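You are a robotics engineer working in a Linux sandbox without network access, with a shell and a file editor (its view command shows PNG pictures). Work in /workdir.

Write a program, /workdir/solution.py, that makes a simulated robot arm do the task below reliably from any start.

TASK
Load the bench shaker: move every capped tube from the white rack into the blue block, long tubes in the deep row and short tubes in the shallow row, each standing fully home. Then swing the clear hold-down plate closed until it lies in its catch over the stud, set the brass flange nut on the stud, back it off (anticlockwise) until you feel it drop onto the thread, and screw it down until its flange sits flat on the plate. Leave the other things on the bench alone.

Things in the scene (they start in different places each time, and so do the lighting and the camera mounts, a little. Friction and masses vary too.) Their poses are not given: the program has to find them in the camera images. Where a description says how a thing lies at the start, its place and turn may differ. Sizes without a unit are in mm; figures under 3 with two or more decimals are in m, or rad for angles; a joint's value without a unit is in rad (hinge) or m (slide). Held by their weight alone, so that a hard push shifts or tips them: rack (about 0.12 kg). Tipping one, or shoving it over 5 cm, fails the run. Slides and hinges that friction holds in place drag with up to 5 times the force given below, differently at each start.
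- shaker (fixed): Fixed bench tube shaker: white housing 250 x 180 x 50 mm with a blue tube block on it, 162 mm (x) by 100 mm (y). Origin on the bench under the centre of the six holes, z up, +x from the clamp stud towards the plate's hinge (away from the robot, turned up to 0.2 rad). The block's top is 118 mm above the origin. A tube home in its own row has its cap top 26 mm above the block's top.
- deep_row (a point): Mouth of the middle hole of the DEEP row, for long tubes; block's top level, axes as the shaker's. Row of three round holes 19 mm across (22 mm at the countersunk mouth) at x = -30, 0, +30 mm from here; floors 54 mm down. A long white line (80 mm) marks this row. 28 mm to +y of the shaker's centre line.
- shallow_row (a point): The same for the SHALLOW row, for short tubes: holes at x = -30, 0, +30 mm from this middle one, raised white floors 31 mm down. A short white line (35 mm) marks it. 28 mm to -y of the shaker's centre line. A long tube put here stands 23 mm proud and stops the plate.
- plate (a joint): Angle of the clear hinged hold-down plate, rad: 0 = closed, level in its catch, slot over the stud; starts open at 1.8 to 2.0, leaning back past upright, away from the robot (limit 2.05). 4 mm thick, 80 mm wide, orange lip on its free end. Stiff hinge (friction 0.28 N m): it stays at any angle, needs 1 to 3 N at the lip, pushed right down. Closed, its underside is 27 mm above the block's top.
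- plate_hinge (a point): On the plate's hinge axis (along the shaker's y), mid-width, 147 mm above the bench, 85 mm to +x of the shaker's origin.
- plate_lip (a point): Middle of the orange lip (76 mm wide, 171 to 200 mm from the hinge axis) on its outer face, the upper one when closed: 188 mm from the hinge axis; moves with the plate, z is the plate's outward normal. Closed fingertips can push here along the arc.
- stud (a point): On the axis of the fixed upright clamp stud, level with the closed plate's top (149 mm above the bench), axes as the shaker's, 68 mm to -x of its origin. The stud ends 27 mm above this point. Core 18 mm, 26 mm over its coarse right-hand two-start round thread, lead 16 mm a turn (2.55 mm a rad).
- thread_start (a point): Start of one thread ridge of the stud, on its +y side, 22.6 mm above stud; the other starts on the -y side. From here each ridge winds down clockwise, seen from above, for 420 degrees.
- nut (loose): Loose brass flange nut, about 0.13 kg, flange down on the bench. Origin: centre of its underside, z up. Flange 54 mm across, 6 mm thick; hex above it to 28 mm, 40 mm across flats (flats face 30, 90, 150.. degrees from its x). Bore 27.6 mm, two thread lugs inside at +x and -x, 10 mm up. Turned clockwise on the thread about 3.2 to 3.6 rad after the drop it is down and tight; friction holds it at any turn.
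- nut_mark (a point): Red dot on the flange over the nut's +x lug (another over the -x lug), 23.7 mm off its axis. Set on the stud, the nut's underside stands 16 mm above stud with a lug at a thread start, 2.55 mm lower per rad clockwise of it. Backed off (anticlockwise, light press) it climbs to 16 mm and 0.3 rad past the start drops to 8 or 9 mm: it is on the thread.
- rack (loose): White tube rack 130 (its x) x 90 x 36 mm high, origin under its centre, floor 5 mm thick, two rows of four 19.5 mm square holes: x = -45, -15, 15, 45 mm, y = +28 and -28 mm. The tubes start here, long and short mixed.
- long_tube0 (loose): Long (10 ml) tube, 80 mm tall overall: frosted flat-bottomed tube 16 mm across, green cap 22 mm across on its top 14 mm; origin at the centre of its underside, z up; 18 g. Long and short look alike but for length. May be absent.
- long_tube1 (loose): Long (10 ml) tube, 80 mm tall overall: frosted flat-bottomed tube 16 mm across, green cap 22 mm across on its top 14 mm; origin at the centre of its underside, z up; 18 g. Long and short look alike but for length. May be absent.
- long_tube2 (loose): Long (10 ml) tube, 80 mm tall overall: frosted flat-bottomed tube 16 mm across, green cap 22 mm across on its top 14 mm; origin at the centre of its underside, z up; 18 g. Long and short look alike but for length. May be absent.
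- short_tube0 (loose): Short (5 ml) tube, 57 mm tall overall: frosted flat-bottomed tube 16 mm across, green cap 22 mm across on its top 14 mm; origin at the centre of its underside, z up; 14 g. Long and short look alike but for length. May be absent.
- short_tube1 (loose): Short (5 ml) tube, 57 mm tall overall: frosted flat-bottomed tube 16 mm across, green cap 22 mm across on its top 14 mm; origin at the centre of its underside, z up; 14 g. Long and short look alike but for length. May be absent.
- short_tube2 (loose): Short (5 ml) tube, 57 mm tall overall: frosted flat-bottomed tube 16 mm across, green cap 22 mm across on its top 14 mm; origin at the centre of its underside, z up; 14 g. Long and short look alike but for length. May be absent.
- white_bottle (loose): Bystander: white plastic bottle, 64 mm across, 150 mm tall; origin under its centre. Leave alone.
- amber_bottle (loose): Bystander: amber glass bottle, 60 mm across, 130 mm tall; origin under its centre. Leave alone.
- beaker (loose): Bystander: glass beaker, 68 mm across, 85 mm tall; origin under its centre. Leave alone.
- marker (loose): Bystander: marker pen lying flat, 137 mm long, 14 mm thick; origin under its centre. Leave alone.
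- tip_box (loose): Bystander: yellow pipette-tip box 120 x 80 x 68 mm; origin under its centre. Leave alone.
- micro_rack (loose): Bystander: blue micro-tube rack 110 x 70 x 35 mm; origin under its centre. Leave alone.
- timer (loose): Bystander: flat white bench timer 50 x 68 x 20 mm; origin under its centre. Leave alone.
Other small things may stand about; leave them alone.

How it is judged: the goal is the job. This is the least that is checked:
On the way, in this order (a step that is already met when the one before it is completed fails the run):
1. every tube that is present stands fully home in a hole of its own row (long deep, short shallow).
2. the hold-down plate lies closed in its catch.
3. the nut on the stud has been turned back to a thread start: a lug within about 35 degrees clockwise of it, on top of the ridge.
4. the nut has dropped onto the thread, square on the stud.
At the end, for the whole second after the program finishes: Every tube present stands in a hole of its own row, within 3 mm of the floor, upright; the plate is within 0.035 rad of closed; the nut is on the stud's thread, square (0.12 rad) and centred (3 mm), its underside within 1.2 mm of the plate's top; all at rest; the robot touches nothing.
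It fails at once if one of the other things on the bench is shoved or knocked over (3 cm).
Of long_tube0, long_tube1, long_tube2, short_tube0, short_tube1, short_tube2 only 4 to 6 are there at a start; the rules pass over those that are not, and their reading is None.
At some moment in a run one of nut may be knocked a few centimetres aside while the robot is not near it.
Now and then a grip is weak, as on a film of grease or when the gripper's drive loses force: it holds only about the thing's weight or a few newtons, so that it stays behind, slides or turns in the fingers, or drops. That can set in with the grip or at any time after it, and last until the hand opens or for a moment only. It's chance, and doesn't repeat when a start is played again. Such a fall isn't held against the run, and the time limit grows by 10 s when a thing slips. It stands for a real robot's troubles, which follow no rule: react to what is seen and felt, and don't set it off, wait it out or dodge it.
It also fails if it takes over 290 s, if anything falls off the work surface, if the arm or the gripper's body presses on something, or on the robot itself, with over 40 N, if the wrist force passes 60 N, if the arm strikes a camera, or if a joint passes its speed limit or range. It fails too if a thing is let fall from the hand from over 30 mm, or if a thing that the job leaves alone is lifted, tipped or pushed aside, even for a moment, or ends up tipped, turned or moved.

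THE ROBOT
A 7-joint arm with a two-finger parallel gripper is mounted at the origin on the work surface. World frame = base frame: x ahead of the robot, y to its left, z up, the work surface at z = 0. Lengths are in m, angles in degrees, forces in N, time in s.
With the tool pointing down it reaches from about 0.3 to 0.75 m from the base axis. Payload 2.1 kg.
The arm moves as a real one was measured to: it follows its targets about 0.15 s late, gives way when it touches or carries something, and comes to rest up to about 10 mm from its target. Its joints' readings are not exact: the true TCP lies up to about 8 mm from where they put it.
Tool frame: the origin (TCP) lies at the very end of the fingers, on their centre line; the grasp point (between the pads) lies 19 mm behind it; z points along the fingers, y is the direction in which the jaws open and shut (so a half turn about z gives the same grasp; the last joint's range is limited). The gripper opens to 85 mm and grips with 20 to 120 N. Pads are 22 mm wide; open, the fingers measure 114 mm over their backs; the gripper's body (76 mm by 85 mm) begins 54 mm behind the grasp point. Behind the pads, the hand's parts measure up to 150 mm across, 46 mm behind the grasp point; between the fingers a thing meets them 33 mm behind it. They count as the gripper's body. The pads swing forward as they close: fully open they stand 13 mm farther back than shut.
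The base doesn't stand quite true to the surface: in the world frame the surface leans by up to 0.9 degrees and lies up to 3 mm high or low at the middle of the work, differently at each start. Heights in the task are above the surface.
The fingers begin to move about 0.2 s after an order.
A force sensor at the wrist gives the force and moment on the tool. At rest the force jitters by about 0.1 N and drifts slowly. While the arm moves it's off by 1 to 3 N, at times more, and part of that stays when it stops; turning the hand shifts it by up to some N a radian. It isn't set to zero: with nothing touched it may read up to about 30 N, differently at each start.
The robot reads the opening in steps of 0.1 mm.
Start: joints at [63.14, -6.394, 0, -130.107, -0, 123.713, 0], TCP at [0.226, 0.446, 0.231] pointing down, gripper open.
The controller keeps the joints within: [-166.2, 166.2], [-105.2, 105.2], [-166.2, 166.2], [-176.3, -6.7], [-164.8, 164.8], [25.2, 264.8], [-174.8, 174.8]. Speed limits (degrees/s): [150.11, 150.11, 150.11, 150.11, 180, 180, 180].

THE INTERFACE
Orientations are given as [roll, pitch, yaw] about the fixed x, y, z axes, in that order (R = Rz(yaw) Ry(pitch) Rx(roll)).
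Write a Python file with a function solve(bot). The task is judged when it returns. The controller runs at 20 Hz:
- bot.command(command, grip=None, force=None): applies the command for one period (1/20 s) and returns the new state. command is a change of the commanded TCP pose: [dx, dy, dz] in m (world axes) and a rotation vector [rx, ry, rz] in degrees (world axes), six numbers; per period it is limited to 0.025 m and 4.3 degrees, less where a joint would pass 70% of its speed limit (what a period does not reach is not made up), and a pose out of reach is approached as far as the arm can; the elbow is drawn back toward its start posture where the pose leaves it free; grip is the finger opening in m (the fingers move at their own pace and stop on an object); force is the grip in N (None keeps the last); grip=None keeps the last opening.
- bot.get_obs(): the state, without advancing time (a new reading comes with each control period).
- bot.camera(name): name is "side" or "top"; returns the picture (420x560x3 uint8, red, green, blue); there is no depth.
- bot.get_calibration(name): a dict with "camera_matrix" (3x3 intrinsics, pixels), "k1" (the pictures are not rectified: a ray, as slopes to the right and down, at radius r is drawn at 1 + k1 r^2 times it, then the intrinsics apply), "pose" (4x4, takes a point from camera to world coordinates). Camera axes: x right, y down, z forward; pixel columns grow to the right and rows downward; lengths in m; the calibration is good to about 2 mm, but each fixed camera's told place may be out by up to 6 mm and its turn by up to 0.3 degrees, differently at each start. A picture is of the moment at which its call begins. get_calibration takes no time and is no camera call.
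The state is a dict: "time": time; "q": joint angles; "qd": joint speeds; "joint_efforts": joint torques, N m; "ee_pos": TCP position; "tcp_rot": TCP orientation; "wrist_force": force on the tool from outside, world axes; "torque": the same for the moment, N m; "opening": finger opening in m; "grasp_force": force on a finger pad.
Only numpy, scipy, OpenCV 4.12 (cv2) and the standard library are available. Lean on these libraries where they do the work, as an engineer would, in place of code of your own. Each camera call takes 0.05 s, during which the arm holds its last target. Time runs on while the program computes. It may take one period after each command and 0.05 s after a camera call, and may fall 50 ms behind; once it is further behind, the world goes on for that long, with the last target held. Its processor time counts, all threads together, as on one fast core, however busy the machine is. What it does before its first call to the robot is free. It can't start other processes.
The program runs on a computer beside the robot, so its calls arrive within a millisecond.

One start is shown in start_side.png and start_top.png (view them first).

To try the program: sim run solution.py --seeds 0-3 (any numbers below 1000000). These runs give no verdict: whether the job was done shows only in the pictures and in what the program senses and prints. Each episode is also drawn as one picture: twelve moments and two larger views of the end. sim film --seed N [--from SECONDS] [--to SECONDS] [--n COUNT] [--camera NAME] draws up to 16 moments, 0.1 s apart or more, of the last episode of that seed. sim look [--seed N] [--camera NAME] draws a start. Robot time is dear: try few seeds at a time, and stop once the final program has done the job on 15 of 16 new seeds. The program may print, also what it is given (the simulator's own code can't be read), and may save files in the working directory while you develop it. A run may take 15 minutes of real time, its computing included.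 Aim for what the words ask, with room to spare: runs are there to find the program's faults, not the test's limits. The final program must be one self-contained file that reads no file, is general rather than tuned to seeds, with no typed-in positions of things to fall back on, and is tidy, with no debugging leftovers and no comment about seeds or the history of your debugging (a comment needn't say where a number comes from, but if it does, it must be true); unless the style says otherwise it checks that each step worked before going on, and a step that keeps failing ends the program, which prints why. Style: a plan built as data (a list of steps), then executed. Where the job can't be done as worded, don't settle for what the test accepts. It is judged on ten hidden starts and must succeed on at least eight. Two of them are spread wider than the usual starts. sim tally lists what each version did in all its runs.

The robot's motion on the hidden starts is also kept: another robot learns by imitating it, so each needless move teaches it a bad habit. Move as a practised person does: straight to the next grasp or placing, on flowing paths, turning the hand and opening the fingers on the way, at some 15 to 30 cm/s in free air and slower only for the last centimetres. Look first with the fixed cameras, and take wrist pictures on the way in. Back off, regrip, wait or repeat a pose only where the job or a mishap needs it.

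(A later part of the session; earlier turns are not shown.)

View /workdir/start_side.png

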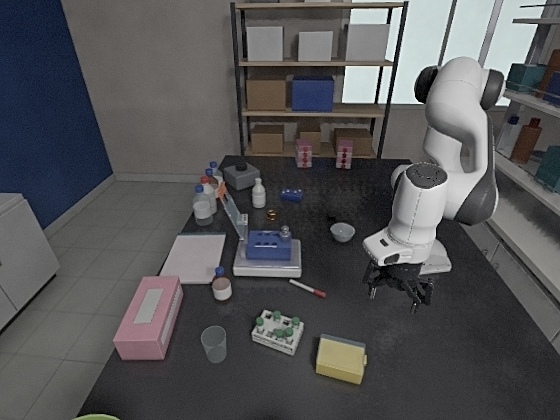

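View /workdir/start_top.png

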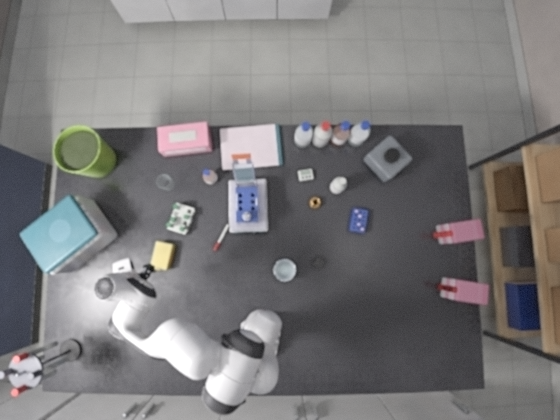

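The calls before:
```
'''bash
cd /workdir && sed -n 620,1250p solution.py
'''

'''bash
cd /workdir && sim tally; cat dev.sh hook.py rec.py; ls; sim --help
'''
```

```text
        centre = np.array([-0.2, 1.5, -69.6]) * MM
        outline = centre + np.c_[32.3 * np.cos(a), 31.5 * np.sin(a), 10.2 * np.cos(a)] * MM
        self.follow_edge("top", image, reading, outline, centre, 1, 6)

    def watch_wrist_rim(self, image, reading):
        """Side camera: the white wrist's lower rim against the black gripper."""
        frame = self.wrist(reading)
        view = frame[:3, :3].T @ (self.camera("side").pos - frame[:3, 3])
        a = np.arctan2(view[1], view[0]) + np.arange(-70, 71, 7) * DEG
        a = a[np.abs(wrap(a - reading.q[6] - np.pi / 4)) > 50 * DEG]  # clear of the wrist's handle
        if len(a) > 14:
            outline = np.c_[43.6 * np.cos(a), 43.6 * np.sin(a), np.full(len(a), 99.4)] * MM
            self.follow_edge("side", image, reading, outline, 0.0994 * UP, -1, 15)


# ---------------------------------------------------------------- moving

def rounded(points, speeds, radii):
    """Dense points and speed limits along a line through points, its corners rounded."""
    line, limits = [points[0]], [speeds[0]]
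    for i, corner in enumerate(points[1:], 1):
        last = i == len(points) - 1
        before = line[-1] - corner
        after = corner - corner if last else points[i + 1] - corner
        room = np.linalg.norm(after) * (1 if i == len(points) - 2 else 0.6)
        radius = 0 if last else min(radii[i - 1], np.linalg.norm(before), room)
        enter, leave = (corner + radius * leg / (np.linalg.norm(leg) + 1e-12) for leg in (before, after))
        count = int(np.linalg.norm(enter - line[-1]) / 0.003) + 1
        line += list(np.linspace(line[-1], enter, count + 1)[1:])
        limits += [speeds[i - 1]] * count
        if not last:
            s = np.linspace(0, 1, 17)[1:, None]
            line += list((1 - s) ** 2 * enter + 2 * s * (1 - s) * corner + s * s * leave)
            limits += list(np.linspace(speeds[i - 1], speeds[i], 16))
    return np.array(line), np.array(limits, float)


class Path:
    """A line of points, timed within its speed limits and smoothed so that the arm does not swing."""
    ACCELERATION, SMOOTHING, TICK = 0.8, 0.325, 0.025

    def __init__(self, line, limits, end_speed=0.0, least_time=0.0):
        keep = np.r_[True, np.linalg.norm(np.diff(line, axis=0), axis=1) > 1e-6]
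        line, limits = line[keep], limits[keep].copy()
        if len(line) < 3:
            line, limits = np.linspace(line[0], line[-1] + 1e-6, 3), np.full(3, limits[0])
        gaps = np.linalg.norm(np.diff(line, axis=0), axis=1) + 1e-9
        heading = np.diff(line, axis=0) / gaps[:, None]
        bend = 2 * np.linalg.norm(np.diff(heading, axis=0), axis=1) / (gaps[1:] + gaps[:-1])
        limits[1:-1] = np.minimum(limits[1:-1], np.sqrt(self.ACCELERATION / (bend + 1e-9)))
        limits[0], limits[-1] = 0, end_speed
        run = np.r_[0, np.cumsum(gaps)]
        speed = np.sqrt(np.min(limits ** 2 + 2 * self.ACCELERATION * np.abs(run[:, None] - run), axis=1))
        times = np.r_[0, np.cumsum(2 * gaps / (speed[1:] + speed[:-1]))]
        times = times * max(1, least_time / times[-1]) + self.SMOOTHING / 2
        self.duration = times[-1] + (0 if end_speed else self.SMOOTHING / 2)
        self.ticks = np.arange(-0.2, self.duration + 0.4, self.TICK)
        index = np.interp(self.ticks, times, np.arange(len(line)))
        points = np.array([np.interp(index, np.arange(len(line)), axis) for axis in line.T]).T
        points += np.outer(np.maximum(self.ticks - times[-1], 0), end_speed * heading[-1])
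        smooth = partial(uniform_filter1d, size=round(self.SMOOTHING / self.TICK), axis=0, mode="nearest")
        points = smooth(points)
        acceleration = np.gradient(np.gradient(points, self.TICK, axis=0), self.TICK, axis=0)
        self.table = np.c_[points, acceleration, smooth(index) / (len(line) - 1)]

    def at(self, time):
        """Position, acceleration and the share of the line's points that has been passed."""
        row = np.array([np.interp(time, self.ticks, column) for column in self.table.T])
        return row[:3], row[3:6], row[6]


class Arm:
    """Makes the true hand follow its aim, against the arm's softness and joint friction."""
    STIFFNESS = np.diag([34.5, 23.2, 49.4, 14.6, 6.1, 26.5, 10.0])
    FLANGE_STIFFNESS = np.repeat([672.0, 1.3], 3)
    FRICTION = np.array([0.94, 1.3, 0.27, 0.52, 0.14, 0.62, 0.19])
    DAMPING = np.array([3.6, 3.8, 3.9, 3.2, 0.25, 0.9, 0.78])
    MASS, UPPER_ARM_INERTIA = 3.8, 0.83
    LAG = 0.174
    TRIM_GAIN = np.array([2.5, 2.5, 2.5, 2.0, 2.0, 1.5])
    TRIM_LIMIT = np.repeat([0.05, 0.15], 3)
    TURN_SPEED = 75 * DEG
    FORCE_LIMIT = 30.0

    def __init__(self, bot, survey):
        self.bot, self.survey = bot, survey
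        self.recent = deque(maxlen=8)
        self.read(bot.get_obs())
        self.sent, self.sent_rot = self.now.pos, self.now.rot
        self.trim, self.rubbing = np.zeros(6), np.zeros(7)
        self.zero_force = self.now.force
        self.force = TUBE_GRIP
        self.hold = None  # the reading at which the thing now in the hand was gripped
        self.weakened = False  # whether that grip has given way since
        self.relax()

    def read(self, state):
        self.now = reading_of(state)
        frame = self.survey.hand(self.now)
        self.pos, self.rot = frame[:3, 3], frame[:3, :3]
        self.recent.append((self.now, self.pos))

    def relax(self):
        """Aim at where the hand is."""
        self.aim, self.aim_rot = self.pos.copy(), self.rot
        self.aims = deque([(self.now.time - PERIOD, self.aim, self.aim_rot)], maxlen=8)
        self.error = np.zeros(6)

    def tare(self):
        self.zero_force = np.median([reading.force for reading, _ in self.recent][-5:], axis=0)

    @property
    def push(self):
        return self.now.force - self.zero_force

    @property
    def weak(self):
        return self.hold is not None and max(now.squeeze for now, _ in list(self.recent)[-2:]) < 0.72 * self.force

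    def stalled(self):
        return abs(self.recent[-1][1][2] - self.recent[-6][1][2]) < 0.3 * MM

    def lead(self, twist, acceleration):
        """How far the target must run ahead to overcome friction, damping and inertia."""
        frames = joint_frames(self.now.q)
        tool, flange = jacobian(frames, TOOL), jacobian(frames, FLANGE)
        inverse = np.linalg.pinv(tool, 0.02)
        qd = inverse @ twist + self.now.qd - inverse @ tool @ self.now.qd
        qdd = inverse[:, :3] @ acceleration
        self.rubbing += 0.6 * (np.tanh(qd / 0.012) - self.rubbing)
        torque = self.FRICTION * self.rubbing + self.DAMPING * qd + self.MASS * flange[:3].T @ flange[:3] @ qdd
        torque[1] += self.UPPER_ARM_INERTIA * qdd[1]
        return tool @ np.linalg.solve(self.STIFFNESS + flange.T * self.FLANGE_STIFFNESS @ flange, torque)

    def step(self, aim, rot, twist=np.zeros(6), trim=1.0, grip=None, acceleration=np.zeros(3), when=None):
        """One control period. trim weighs, axis by axis, how fast the following error is worked off."""
        self.aim, self.aim_rot = np.array(aim), rot
        self.aims.append((self.bot.get_obs()["time"] if when is None else when, self.aim, rot))
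        self.trim = np.clip(self.trim + self.TRIM_GAIN * trim * self.error * PERIOD, -self.TRIM_LIMIT, self.TRIM_LIMIT)
        extra = self.trim + self.lead(twist, acceleration)
        true = self.survey.hand(self.now)
        level = self.survey.levelling(self.survey.errors)[:3, :3]
        move = self.aim + extra[:3] + self.now.pos - true[:3, 3] - self.sent
        turn = turn_between(self.sent_rot, level.T @ rot_vec(extra[3:]) @ rot)
        move *= min(1, 0.024 / (np.linalg.norm(move) + 1e-12))
        turn *= min(1, 4.25 * DEG / (np.linalg.norm(turn) + 1e-12))
        self.sent, self.sent_rot = self.sent + move, rot_vec(turn) @ self.sent_rot
        self.read(self.bot.command(np.r_[move, turn / DEG], grip=grip, force=self.force))

        times, aims, rots = zip(*self.aims)
        gaps = np.c_[np.array(aims) - self.pos, Rotation.from_matrix(np.array(rots) @ self.rot.T).as_rotvec()]
        self.error = np.array([np.interp(self.now.time - self.LAG, times, gap) for gap in gaps.T])
        self.weakened |= self.weak
        if np.linalg.norm(self.push) > self.FORCE_LIMIT and self.push @ move <= 0:
            self.relax()
            raise Mishap("the hand met something hard")
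        if self.hold and self.now.opening < self.hold.opening - 0.008:
            self.hold = None
            raise Mishap("it slipped out of the fingers")

    def picture(self, name):
        reading = reading_of(self.bot.get_obs())
        return np.float32(self.bot.camera(name)), reading

    def follow(self, path, rot_at, shift=None, looks=(), grips=(), watch=None):
        """Run along a path.

        rot_at(time, passed) gives the orientation, shift() the latest correction of the path's end, and watch()
        is called each period. looks are (time, camera, use) and grips (time, opening); negative times count
        back from the end.
        """
        looks, grips = (sorted(((t % path.duration, *rest) for t, *rest in cues if -t < path.duration),
                               key=lambda cue: cue[0]) for cues in (looks, grips))
        start = self.bot.get_obs()["time"] - PERIOD
        time, point, offset = 0.0, path.at(0)[0], np.zeros(3)
        try:
            while time < path.duration:
                last_time, last_point, clock = time, point, self.bot.get_obs()["time"]
                time = min(clock - start, time + 2 * PERIOD)
                start = clock - time
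                look = looks.pop(0) if looks and looks[0][0] <= time else None
                grip = grips.pop(0)[1] if grips and grips[0][0] <= time else None
                if look:
                    time += PERIOD / 2  # this target also serves while the picture is taken
                point, acceleration, passed = path.at(time)
                if shift:
                    offset += np.clip(shift() * smoothstep(time / path.duration / 0.6) - offset, -0.004, 0.004)
                rot = rot_at(time, passed)
                twist = np.r_[point - last_point, turn_between(self.aim_rot, rot)] / max(time - last_time, PERIOD)
                self.step(point + offset, rot, twist, 1.0, grip, acceleration, start + time)
                if watch:
                    watch()
                if look:
                    look[2](*self.picture(look[1]))
        except Mishap:
            if np.linalg.norm(self.push) < self.FORCE_LIMIT:
                self.brake(twist)
            raise

    def brake(self, twist):
        steps = int(np.linalg.norm(twist[:3]) / 0.06)
        with suppress(Mishap):
            for share in np.linspace(1, 0, steps + 2)[1:-1]:
                self.step(self.aim + share * twist[:3] * PERIOD, self.aim_rot, share * twist * [1, 1, 1, 0, 0, 0],
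                          acceleration=-twist[:3] / (steps + 1) / PERIOD)

    def travel(self, vias, goal, rot, speeds, radii=(), end_speed=0.0, turning=(0.0, 0.8), **cues):
        """Flow past the vias to the goal, turning to rot during the given share of the time.

        The goal is a point, or a function giving its latest estimate. Each leg has a speed and each via a radius.
        """
        latest = goal if callable(goal) else lambda: goal
        first, start_rot = latest(), self.aim_rot
        turn = turn_between(start_rot, rot)
        turn_time = 1.4 * np.linalg.norm(turn * [1.5, 1.5, 1]) / self.TURN_SPEED / (turning[1] - turning[0])
        path = Path(*rounded([self.aim, *vias, first], speeds, radii), end_speed, turn_time)

        def rot_at(time, _):
            return rot_vec(turn * smoothstep((time / path.duration - turning[0]) / np.ptp(turning))) @ start_rot

        self.follow(path, rot_at, lambda: latest() - first, **cues)

    def work_fingers(self, opening, done, look=None):
        """Hold still and move the fingers until done(reading)."""
        for tick in range(20):
            self.step(self.aim, self.aim_rot, trim=0.0, grip=opening)
            if look and tick == 0:
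                look[1](*self.picture(look[0]))
            if done(self.now):
                return

    def grasp(self, widths):
        """Close on a thing whose width lies between the two widths."""
        self.work_fingers(0.0, lambda now: now.opening < widths[0] or (
            now.squeeze > 0.8 * self.force and abs(now.opening - self.recent[-2][0].opening) < 0.3 * MM))
        if not widths[0] < self.now.opening < widths[1]:
            raise Mishap(f"the fingers closed to {self.now.opening / MM:.0f} mm")
        self.hold, self.weakened = self.now, False
        self.relax()

    def release(self, opening, look=None):
        self.hold = None
        self.work_fingers(opening, lambda now: now.opening > opening - 0.006, look)

    def sink(self, speeds, guided_below=-np.inf, arrived=lambda: True, press=7.0):
        """Lower the hand until it rests on something, and say whether it does.

        speeds is a table of (height, speed) whose lowest row ends the search. Below guided_below the hand
        gives way sideways. It stops at the first touch where arrived(), and elsewhere once pressing does not help.
        """
        heights, rates = np.array(sorted(speeds)).T
        for _ in range(160):
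            push = self.push
            if push[2] > 0.45 * press and (arrived() or push[2] > 0.75 * press and self.stalled()):
                return True
            if self.pos[2] < heights[0]:
                break
            rate = np.interp(self.aim[2], heights, rates)
            if push[2] > 2.5:
                rate = min(rate, 3 * MM * (press - push[2]))
            guided = self.pos[2] < guided_below
            sideways = guided * 3 * MM * (push - np.clip(push, -0.8, 0.8)) * [1, 1, 0]
            self.step(self.aim + (sideways - rate * UP) * PERIOD, self.aim_rot, np.r_[-rate * UP, 0, 0, 0],
                      np.array([1 - guided / 2, 1 - guided / 2, 0, 1, 1, 1]))
        return False

    def wiggle(self):
        """Circle once under a light press, so that a thing caught on a chamfer slides in. Says whether it did."""
        centre, height = self.aim, self.pos[2]
        for phase in np.linspace(0, 1, 20):
            if self.push[2] < 2.5 or self.pos[2] < height - 0.0015:
                self.aim = at_z(self.pos, self.aim[2])
                return True
            radius = 0.005 * min(1, 5 * phase, 5 * (1 - phase))
            self.step(centre + radius * rot_z(3 * np.pi * phase)[:, 1], self.aim_rot, trim=0.0)
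        return False


# ---------------------------------------------------------------- the job

# Where to try next when a way in is missed: two rings round the expected place.
SEARCH = [radius * rot_z(angle * DEG)[:, 0] for radius in (0.003, 0.0058)
          for angle in (270, 90, 0, 180, 45, 225, 135, 315)]


class Job:
    """What is known of the scene, and the actions that the plan is made of."""

    def __init__(self, bot):
< truncated lines 290-336 >
...ed = tubes_in_rack(side, side_image, rack)
        if not self.racked or max(Counter(self.racked.values()).values()) > 3:
            raise Mishap("cannot make out the tubes in the rack")
        rack = fit_rack(side, side_image, rack, self.racked)
        self.rack_sighting = survey.sighting(side, fit_caps(side, side_image, rack, self.racked), 0.065)
        from_top = survey.sighting(top, fit_caps(top, top_image, rack, self.racked), 0.065)
        survey.same_thing(self.rack_sighting, from_top, (0.0014, 0.002))

        self.see_nut(top_image, reading)
        if self.nut_sighting:
            survey.same_thing(self.see_nut_turn(side_image, reading), self.nut_sighting, (0.002, 0.003))
        self.see_plate(top_image, reading)
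        survey.watch_wrist_cap(top_image, reading)
        self.first_images = [side_image, top_image]
        self.clutter = Clutter(survey, self.first_images)

    def see_rack(self, image, _):
        side = self.survey.camera("side")
        rack = fit_rack(side, image, self.survey.locate(self.rack_sighting), self.racked)
        self.racked = tubes_in_rack(side, image, rack)
        if self.racked:
            rack = fit_caps(side, image, rack, self.racked)
        self.rack_sighting = self.survey.sighting(side, rack, 0.065)

    def caps_in_block(self, image):
        """Holes of the block in which the side camera sees a cap at the height of a tube that is home."""
        options = [(hole, top) for holes in BLOCK_HOLES.values() for hole in holes
                   for top in (SEATED_TOP - 0.013, SEATED_TOP, SEATED_TOP + 0.012, SEATED_TOP + LONG - SHORT)]
        found = caps_seen(self.survey.camera("side"), image, self.shaker(), options)
        return {hole for hole, top in found.items() if top == SEATED_TOP}

    def check_block(self, image, _):
        missing = self.seated - self.caps_in_block(image)
        if missing:
            self.seated -= missing
            self.lost = LONG if missing & set(BLOCK_HOLES[LONG]) else SHORT
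            raise Mishap("a tube is not seen to be home")

    def see_plate(self, image, _):
        self.plate = plate_angle(self.survey.camera("top"), image, self.shaker())

    def see_nut(self, image, reading):
        """Look for the nut from above, and keep the earlier sighting unless it has moved."""
        top, known = self.survey.camera("top"), self.nut_sighting
        pose = rough_nut(top, image)
        if pose is None:
            return
        wrist = top.project(carry(self.survey.wrist(reading), np.outer([-0.07, 0.1, TOOL], UP)))
        if np.linalg.norm(wrist - top.project(at_z(pose, 0.015)), axis=1).min() < 28:
            return
        sighting = self.survey.sighting(top, fit_nut(top, image, at_z(pose, known.yaw if known else 0))[0], 0.015)
        if known is None or np.linalg.norm(sighting.pixel - known.pixel) > 0.5:
            for height in (PLATE_TOP, DECK_TOP):  # it may have fallen on the shaker
                if self.support(top.at_height(sighting.pixel, height)) == height:
                    sighting = sighting._replace(height=height + 0.015)
                    break
            self.nut_sighting = sighting

    def see_nut_turn(self, image, _):
        """How the hexagon is turned shows from the side only. Returns the nut as seen from there."""
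        known = self.nut_sighting
        if known is None:
            return None
        side, base = self.survey.camera("side"), known.height - 0.015
        side.pos = side.pos - base * UP
        pose = fit_nut(side, image, self.survey.locate(known))[0]
        yaws = np.arange(6) * 10 * DEG
        misfits = np.array([fit_nut(side, image, at_z(pose, yaw), rounds=2)[1] for yaw in yaws])
        self.nut_sighting = known._replace(yaw=np.angle(-misfits @ np.exp(6j * yaws)) / 6)
        return self.survey.sighting(side, pose, 0.015)._replace(height=known.height)

    def stand_back(self):
        """Take the hand out of both cameras' way, and return their pictures."""
        arm = self.arm
        heading = np.arctan2(arm.aim[1], arm.aim[0])
        lookout = rot_z(np.clip(heading, 0.1, 0.8)) @ [0.31, 0, 0.29]
        if np.linalg.norm(arm.aim - lookout) > 0.01:
            arm.travel([at_z(arm.aim, max(arm.aim[2], 0.24))], lookout, hand_down(np.clip(yaw_of(arm.aim_rot), -1, 1)),
                       [0.2, 0.28], [0.05], turning=(0.3, 1.0))
        for _ in range(4):
            arm.step(arm.aim, arm.aim_rot)
        arm.tare()
        return [arm.picture(name)[0] for name in ("side", "top")]

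    def crowding(self, tips, rots, opening, ignore=None):
        """For each pose of the hand, how much of it would be in or very near something, or out of easy reach.

        ignore is the place of a thing that is about to be gripped and so does not count.
        """
        tips, rots = np.array(tips), np.array(rots)
        points = tips[:, None] + hand_points(opening) @ rots.transpose(0, 2, 1)
        floor = self.support(points)
        filled = np.maximum(points[..., 2] < floor + 0.001, self.clutter.at(points) * (floor == 0))
        if ignore is not None:
            filled *= np.linalg.norm(points - ignore, axis=2) > 0.036

        rack = self.survey.locate(self.rack_sighting)
        posts = [(place(rack, np.r_[hole, 0] * MM + (RACK_FLOOR + length) * UP), 0.014)
                 for hole, length in self.racked.items()]
        posts += [(self.on_shaker(np.r_[hole, 0] * MM + SEATED_TOP * UP), 0.014) for hole in self.seated]
        posts += [(self.on_shaker(STUD + STUD_HEIGHT * UP), 0.022)]
        posts += [(self.on_shaker(HINGE + [out, across, up]), 0.025) for across in (-0.04, 0, 0.04)
                  for out, up in ((0, 0.01), (0.03, 0.2))[:1 if self.plate_closed else 2]]
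        for top, radius in posts:
            filled += (np.linalg.norm((points - top)[..., :2], axis=2) < radius) & (points[..., 2] < top[2] + 0.003)

        fingers = rots[:, :, 2]
        outward = tips * [1, 1, 0] + np.sum(tips * [1, 1, 0] * fingers, axis=1, keepdims=True) * -fingers
        wrists = tips - TOOL * fingers - LINKS[6][0] * outward / np.linalg.norm(outward, axis=1, keepdims=True)
        stretch = np.linalg.norm(wrists - LINKS[0][1] * UP, axis=1)
        return filled.sum(1) + 10 * ((stretch > 0.69) | (np.hypot(*wrists.T[:2]) < 0.24))

    # -- holding

    def take_hold(self, locate, widths):
        """Close on the thing whose underside is at locate(errors), and note how it sits in the hand."""
        self.arm.grasp(widths)
        reading = self.arm.now

        def underside(errors=None):
            return carry(np.linalg.inv(self.survey.hand(reading, errors)), locate(errors)) * [1, 0, 1]

        self.held = underside

    def held_at(self, errors=None):
        return carry(self.survey.hand(self.arm.now, errors), self.held(errors))

    def upright_rot(self, yaw):
        """The hand's orientation, turned to yaw, in which the thing that it took upright is upright."""
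        return hand_down(yaw, np.arcsin(self.survey.hand(self.arm.hold)[2, 0]))

    def put_back_if_weak(self, below):
        if self.arm.weak and self.held_at()[2] < below:
            raise WeakGrip("the grip is weak")

    def put_back(self, opening):
        """Lower the thing to where it was gripped, and let go."""
        arm = self.arm
        taken = self.survey.hand(arm.hold)
        if arm.aim[2] > taken[2, 3] + 0.02:
            arm.travel([at_z(taken[:3, 3], arm.aim[2])], taken[:3, 3] + 0.016 * UP, taken[:3, :3], [0.2, 0.15], [0.03],
                       end_speed=0.04)
        arm.sink([(taken[2, 3] + 0.001, 0.04)])
        arm.relax()
        arm.release(opening)

    def feel_for_seat(self, target, speeds, mouth, inside, floor):
        """Lower the held thing over target(), searching round it until its underside gets below inside.

        Heights are those of its underside. Says whether it was felt to come to rest.
        """
        arm, rot = self.arm, self.arm.aim_rot
        above = -(rot @ self.held())
        speeds = [(height + above[2], speed) for height, speed in speeds]
        for offset in SEARCH:
            arm.tare()
            for first_touch in (True, False):
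                touched = arm.sink(speeds, mouth + above[2] + 0.001, lambda: self.held_at()[2] < floor)
                if self.held_at()[2] < inside:
                    return touched
                if not (first_touch and offset is SEARCH[0] and arm.wiggle()):
                    break
            clear = max(mouth, self.held_at()[2]) + 0.004
            arm.relax()
            arm.travel([at_z(arm.aim, clear + above[2])], at_z(target() + offset, clear) + above, rot,
                       [0.05, 0.05], [0.003])
        raise Mishap("cannot find the way in")

    # -- tubes

    def count_home(self, length):
        return len(self.seated & set(BLOCK_HOLES[length]))

    def by_block(self, height):
        """Vias that take the hand off the block, clear of the stud and the open plate."""
        x, y, _ = rot_z(self.shaker()[2]).T @ (self.arm.aim - at_z(self.shaker(), 0))
        if abs(y) > 0.06 or abs(x) > 0.06:
            return []
        return [at_z(self.arm.aim, height), self.on_shaker([x, 0.10, height - 0.005])]

    def fetch_tube(self, length):
        arm, survey = self.arm, self.survey
        arm.force = TUBE_GRIP
        holes = [hole for hole in self.racked if self.racked[hole] == length]
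        if self.lost or not holes:
            return self.fetch_stray(length)

        def underside(errors=None):
            return place(survey.locate(self.rack_sighting, errors), np.r_[holes[0], 0] * MM + RACK_FLOOR * UP)

        def goal():
            return underside() + (length - TUBE_BITE) * UP

        rot = hand_down(self.rack_sighting.yaw)
        if np.linalg.norm((arm.aim - goal())[:2]) < 0.008:  # still over it from the last try
            arm.release(TUBE_OPENING)
            arm.travel([], goal, rot, [0.08])
        else:
            off = self.by_block(max(SEATED_TOP + 0.035, arm.aim[2]))
            looks = [(t, "top", survey.watch_wrist_cap) for t in (-1.3, -0.85)]
            looks += [(t, "side", survey.watch_wrist_rim) for t in (-1.1, -0.6)]
            arm.travel(off + [at_z(goal(), RACK_FLOOR + length + 0.065)], goal, rot,
                       [0.2, 0.28][:len(off)] + [0.28, 0.12], [0.028, 0.05][:len(off)] + [0.05],
                       turning=(0.2 if off else 0.0, 0.85), looks=looks, grips=[(0, TUBE_OPENING), (-0.08, 0.0)])
        try:
            self.take_hold(underside, (0.017, 0.026))
        except Mishap:
            self.lost = length
            raise

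    def seat_tube(self, length):
        arm, survey = self.arm, self.survey
        hole = next(hole for hole in BLOCK_HOLES[length] if hole not in self.seated)
        floor, rot, origin = SEATED_TOP - length, self.upright_rot(self.shaker()[2]), self.held_at()

        def seat(errors=None):
            return self.on_shaker(np.r_[hole, 0] * MM + floor * UP, errors)

        def goal():
            return at_z(seat(), BLOCK_TOP + 0.010) - rot @ self.held()

        high = max(goal()[2] + 0.05, arm.aim[2] + 0.05)
        vias = [at_z(arm.aim, high - 0.012), self.on_shaker([hole[0] * MM, 0.10, high]), at_z(goal(), high)]
        looks = [(-1.0, "side", survey.watch_wrist_rim), (-0.8, "top", survey.watch_wrist_cap),
                 (-0.6, "side", survey.watch_wrist_rim)]
        was_lost, self.lost = self.lost, length
        try:
            arm.travel(vias, goal, rot, [0.25, 0.28, 0.25, 0.09], [0.06, 0.06, 0.032], end_speed=0.035,
                       turning=(0.25, 0.85), looks=looks, watch=partial(self.put_back_if_weak, origin[2] + 0.018))
        except WeakGrip:
            self.lost = was_lost
            raise

        # A tube that has slid in the fingers hangs lower, and meets the floor by up to TUBE_BITE early.
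        speeds = [(BLOCK_TOP - 0.004, 0.035), (BLOCK_TOP - 0.012, 0.07), (floor + 0.017, 0.07),
                  (floor + 0.007, 0.025), (floor - 0.004, 0.025)]
        touched = self.feel_for_seat(seat, speeds, BLOCK_TOP, floor + TUBE_BITE + 0.002, floor + 0.004)
        if touched and not arm.weakened:
            survey.learn(lambda errors: self.held_at(errors) - seat(errors), np.diag([0.0016, 0.0016, 0.0007]) ** 2)
        arm.relax()
        if not touched:  # the fingers slid down it: take a fresh grip and press it home
            arm.release(TUBE_OPENING)
            arm.travel([], at_z(arm.aim, SEATED_TOP - TUBE_BITE + 0.004), rot, [0.05])
            self.take_hold(seat, (0.017, 0.026))
            arm.sink([(SEATED_TOP - TUBE_BITE - 0.002, 0.02)])
            arm.relax()
        self.seated.add(hole)
        self.lost = None
        arm.release(TUBE_OPENING, look=("side", self.see_rack))

    def let_go_of_tube(self):
        """After a mishap, get the hand empty."""
        arm = self.arm
        if arm.hold is None:
            if self.lost and self.held and self.held_at()[2] < RACK_TOP and self.support(arm.pos) == RACK_TOP:
                self.lost = None  # it never left its hole
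        elif self.lost is None or self.held_at()[2] < RACK_TOP:
            with suppress(Mishap):
                self.put_back(TUBE_OPENING)
        else:
            self.set_aside(self.lost, self.held() - self.lost * UP + CAP_HEIGHT / 2 * UP, 0.0)
        self.held = None

    # -- a tube that has fallen

    def fetch_stray(self, length):
        """Find a tube that got away, stand it up if need be, and take it from above."""
        arm = self.arm
        self.lost = length
        for _ in range(4):
            images = self.stand_back()
            self.see_rack(images[0], None)
            found = self.caps_in_block(images[0]) & set(BLOCK_HOLES[length]) - self.seated
            if found:
                self.seated |= found
                self.lost = None
                raise Mishap("it is home after all")
            rack = self.survey.locate(self.rack_sighting)
            known = [place(rack, np.r_[hole, 0] * MM + (RACK_FLOOR + size - CAP_HEIGHT / 2) * UP)
                     for hole, size in self.racked.items()]
            known += [self.on_shaker(np.r_[hole, 0] * MM + (SEATED_TOP - CAP_HEIGHT / 2) * UP) for hole in self.seated]
            stray = find_stray([self.survey.camera(name) for name in ("side", "top")], self.first_images, images,
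                               length, self.support, known)
            if stray is None:
                if length not in self.racked.values():
                    raise Mishap("cannot see the tube")
                self.lost = None
                return self.fetch_tube(length)
            cap, axis = stray
            slant = self.grip_stray(cap, axis, length)
            if abs(slant) < 8 * DEG and axis[2] < -0.99:
                return None
            self.set_aside(length, carry(np.linalg.inv(self.survey.hand(arm.now)), cap) * [1, 0, 1], slant)
        raise Mishap("the tube will not stand")

    def grip_stray(self, cap, axis, length):
```

```text
versions 1-2: 14 runs
version 3, e1.py: 1 runs, on seeds 0; peak wrist force 20 N, highest fall 0 mm, largest shift of a thing to be left alone 0 mm
version 4, e2.py: 2 runs, on seeds 0-1; peak wrist force 61 N, highest fall 0 mm, largest shift of a thing to be left alone 0 mm
version 5, e3.py: 1 runs, on seeds 0; peak wrist force 11 N, highest fall 0 mm, largest shift of a thing to be left alone 0 mm
version 6, e2.py: 8 runs, on seeds 0-7; peak wrist force 11 N, highest fall 0 mm, largest shift of a thing to be left alone 0 mm
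version 7, dev.py: 1 runs, on seeds 0; peak wrist force 2 N, highest fall 0 mm, largest shift of a thing to be left alone 0 mm
version 8, dev.py: 1 runs, on seeds 0; peak wrist force 15 N, highest fall 0 mm, largest shift of a thing to be left alone 1 mm
version 9, dev.py: 3 runs, on seeds 1-3; peak wrist force 14 N, highest fall 24 mm, largest shift of a thing to be left alone 0 mm
version 10, e4.py: 6 runs, on seeds 1-6; peak wrist force 19 N, highest fall 0 mm, largest shift of a thing to be left alone 1 mm
version 11, e5.py: 2 runs, on seeds 4-5; peak wrist force 6 N, highest fall 0 mm, largest shift of a thing to be left alone 1 mm
version 12, e6.py: 4 runs, on seeds 2-5; peak wrist force 10 N, highest fall 0 mm, largest shift of a thing to be left alone 0 mm
version 13, dev.py: 4 runs, on seeds 1-4; peak wrist force 7 N, highest fall 0 mm, largest shift of a thing to be left alone 0 mm
version 14, dev.py: 6 runs, on seeds 5-10; peak wrist force 16 N, highest fall 0 mm, largest shift of a thing to be left alone 1 mm
The program as it stands hasn't run.
#!/bin/bash
# dev.sh seeds : run the solution with a recorder attached
(cat solution.py; echo "TAG='run'"; cat hook.py; cat rec.py) > dev.py
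sim run dev.py --seeds $1

import time as _t
def _wrap(cls,name,post=None):
    f=getattr(cls,name)
    def g(self,*a,**k):
        t0=REC.b.get_obs()['time']; c=_t.process_time()
        r=f(self,*a,**k)
        REC.N.append((name,t0,REC.b.get_obs()['time'],_t.process_time()-c,post(self,r,a) if post else None)); return r
    setattr(cls,name,g)
_oi=Job.__init__
def _init(self,bot):
    _oi(self,bot); A=self.arm
    bot.extra=lambda:dict(aim=A.aim.copy(),sent=A.sent,err=A.error,trim=A.trim,pos=A.pos,zero=A.zero_force,yaw=yaw_of(A.rot),ayaw=yaw_of(A.aim_rot))
Job.__init__=_init
_r=lambda v:np.round(np.array(v)*1e3,1).tolist()
def _loc(j,p): return _r(rot_z(j.shaker()[2]).T@(p-j.on_shaker([0,0,0])))
for n in ('fetch_tube','seat_tube','close_plate','fetch_nut','set_nut','back_off_nut','screw_down_nut','regrip_nut','see_rack','see_nut','see_nut_turn','look_around','put_back','set_aside','grip_stray','stand_back','check_block'):
    _wrap(Job,n,lambda j,r,a,n=n:{'close_plate':lambda:_loc(j,j.arm.pos),'look_around':lambda:(j.racked.copy(),j.plate,_r(j.shaker()),_r(j.survey.locate(j.nut_sighting))),'see_rack':lambda:(len(j.racked),_r(j.survey.locate(j.rack_sighting))),
      'back_off_nut':lambda:(_loc(j,j.held_at()),round((yaw_of(j.arm.rot)-j.shaker()[2])/DEG)),'screw_down_nut':lambda:(_loc(j,j.held_at()),round((yaw_of(j.arm.rot)-j.shaker()[2])/DEG)),'fetch_nut':lambda:round(yaw_of(j.arm.rot)/DEG)}.get(n,lambda:None)())
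_wrap(Job,'take_hold',lambda j,r,a:(_r(j.arm.now.opening),_r(j.held()),_r(carry(np.linalg.inv(j.survey.hand(j.arm.now)),a[0]())[1])))
_wrap(Job,'feel_for_seat',lambda j,r,a:(r,_loc(j,j.held_at())))
_wrap(Arm,'sink',lambda A,r,a:(r,np.round(A.push,1).tolist()))
_wrap(Survey,'learn',lambda s,r,a:(r,np.round(a[0](s.errors),4).tolist()))
_wrap(Survey,'follow_edge',lambda s,r,a:(a[0],a[-1],r))

_wrap(Arm,'wiggle',lambda A,r,a:r)
_fs=find_stray
def find_stray(*a):
    r=_fs(*a); print('  stray',r and (_r(r[0]),np.round(r[1],2).tolist())); return r
_mi=Mishap.__init__
def _m(self,*a): _mi(self,*a); REC.N.append(('MISHAP',0,REC.b.get_obs()['time'],0,a)); print('  t=%.2f'%REC.b.get_obs()['time'],end=' ')
Mishap.__init__=_m

import pickle, os, traceback
class _Rec:
    def __init__(s,bot): s.b=bot; s.L=[]; s.P=[]; s.N=[]; s.cal={}; s.extra=lambda:{}
    def command(s,c,grip=None,force=None):
        o=s.b.command(c,grip=grip,force=force); s.L.append(dict(o,c=np.array(c),grip=grip,**s.extra()))
        if np.linalg.norm(o['wrist_force']-s.L[0]['wrist_force'])>42: raise RuntimeError('dev force stop')
        return o
    def get_obs(s): return s.b.get_obs()
    def camera(s,n):
        o=s.b.get_obs(); im=s.b.camera(n); s.P.append((n,o,im)); return im
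    def get_calibration(s,n): s.cal[n]=s.b.get_calibration(n); return s.cal[n]
_solve=solve
def solve(bot):
    global REC
    REC=r=_Rec(bot)
    try: _solve(r)
    except BaseException: traceback.print_exc(file=__import__('sys').stdout)
    key=round(float(r.cal['side']['pose'][0][3]),5)
    seeds=pickle.load(open('d/seeds.pkl','rb')) if os.path.exists('d/seeds.pkl') else {}
    name=f'd/{TAG}{seeds.get(key,key)}.pkl'
    pickle.dump(dict(L=r.L,P=r.P,N=r.N,cal=r.cal),open(name,'wb')); print('saved',name)
arm.py
ba.py
ba2.py
ba3.py
d
dbg.py
dev.py
dev.sh
e1.py
e2.py
e3.py
e4.py
e5.py
e6.py
fake.py
head.py
hook.py
kin.py
nutp.py
pics
probe0.py
rec.py
rest.py
show.py
sol_v1.py
solution.py
start_side.png
start_top.png
summ.py
t1.py
t10.py
t11.py
t12.py
t13.py
t14.py
t15.py
t2.py
t3.py
t4.py
t5.py
t6.py
t7.py
t8.py
t8b.py
t9.py
v.py
vis.py
usage: sim [-h] {run,look,film,tally} ...

positional arguments:
  {run,look,film,tally}

options:
  -h, --help            show this help message and exit
```

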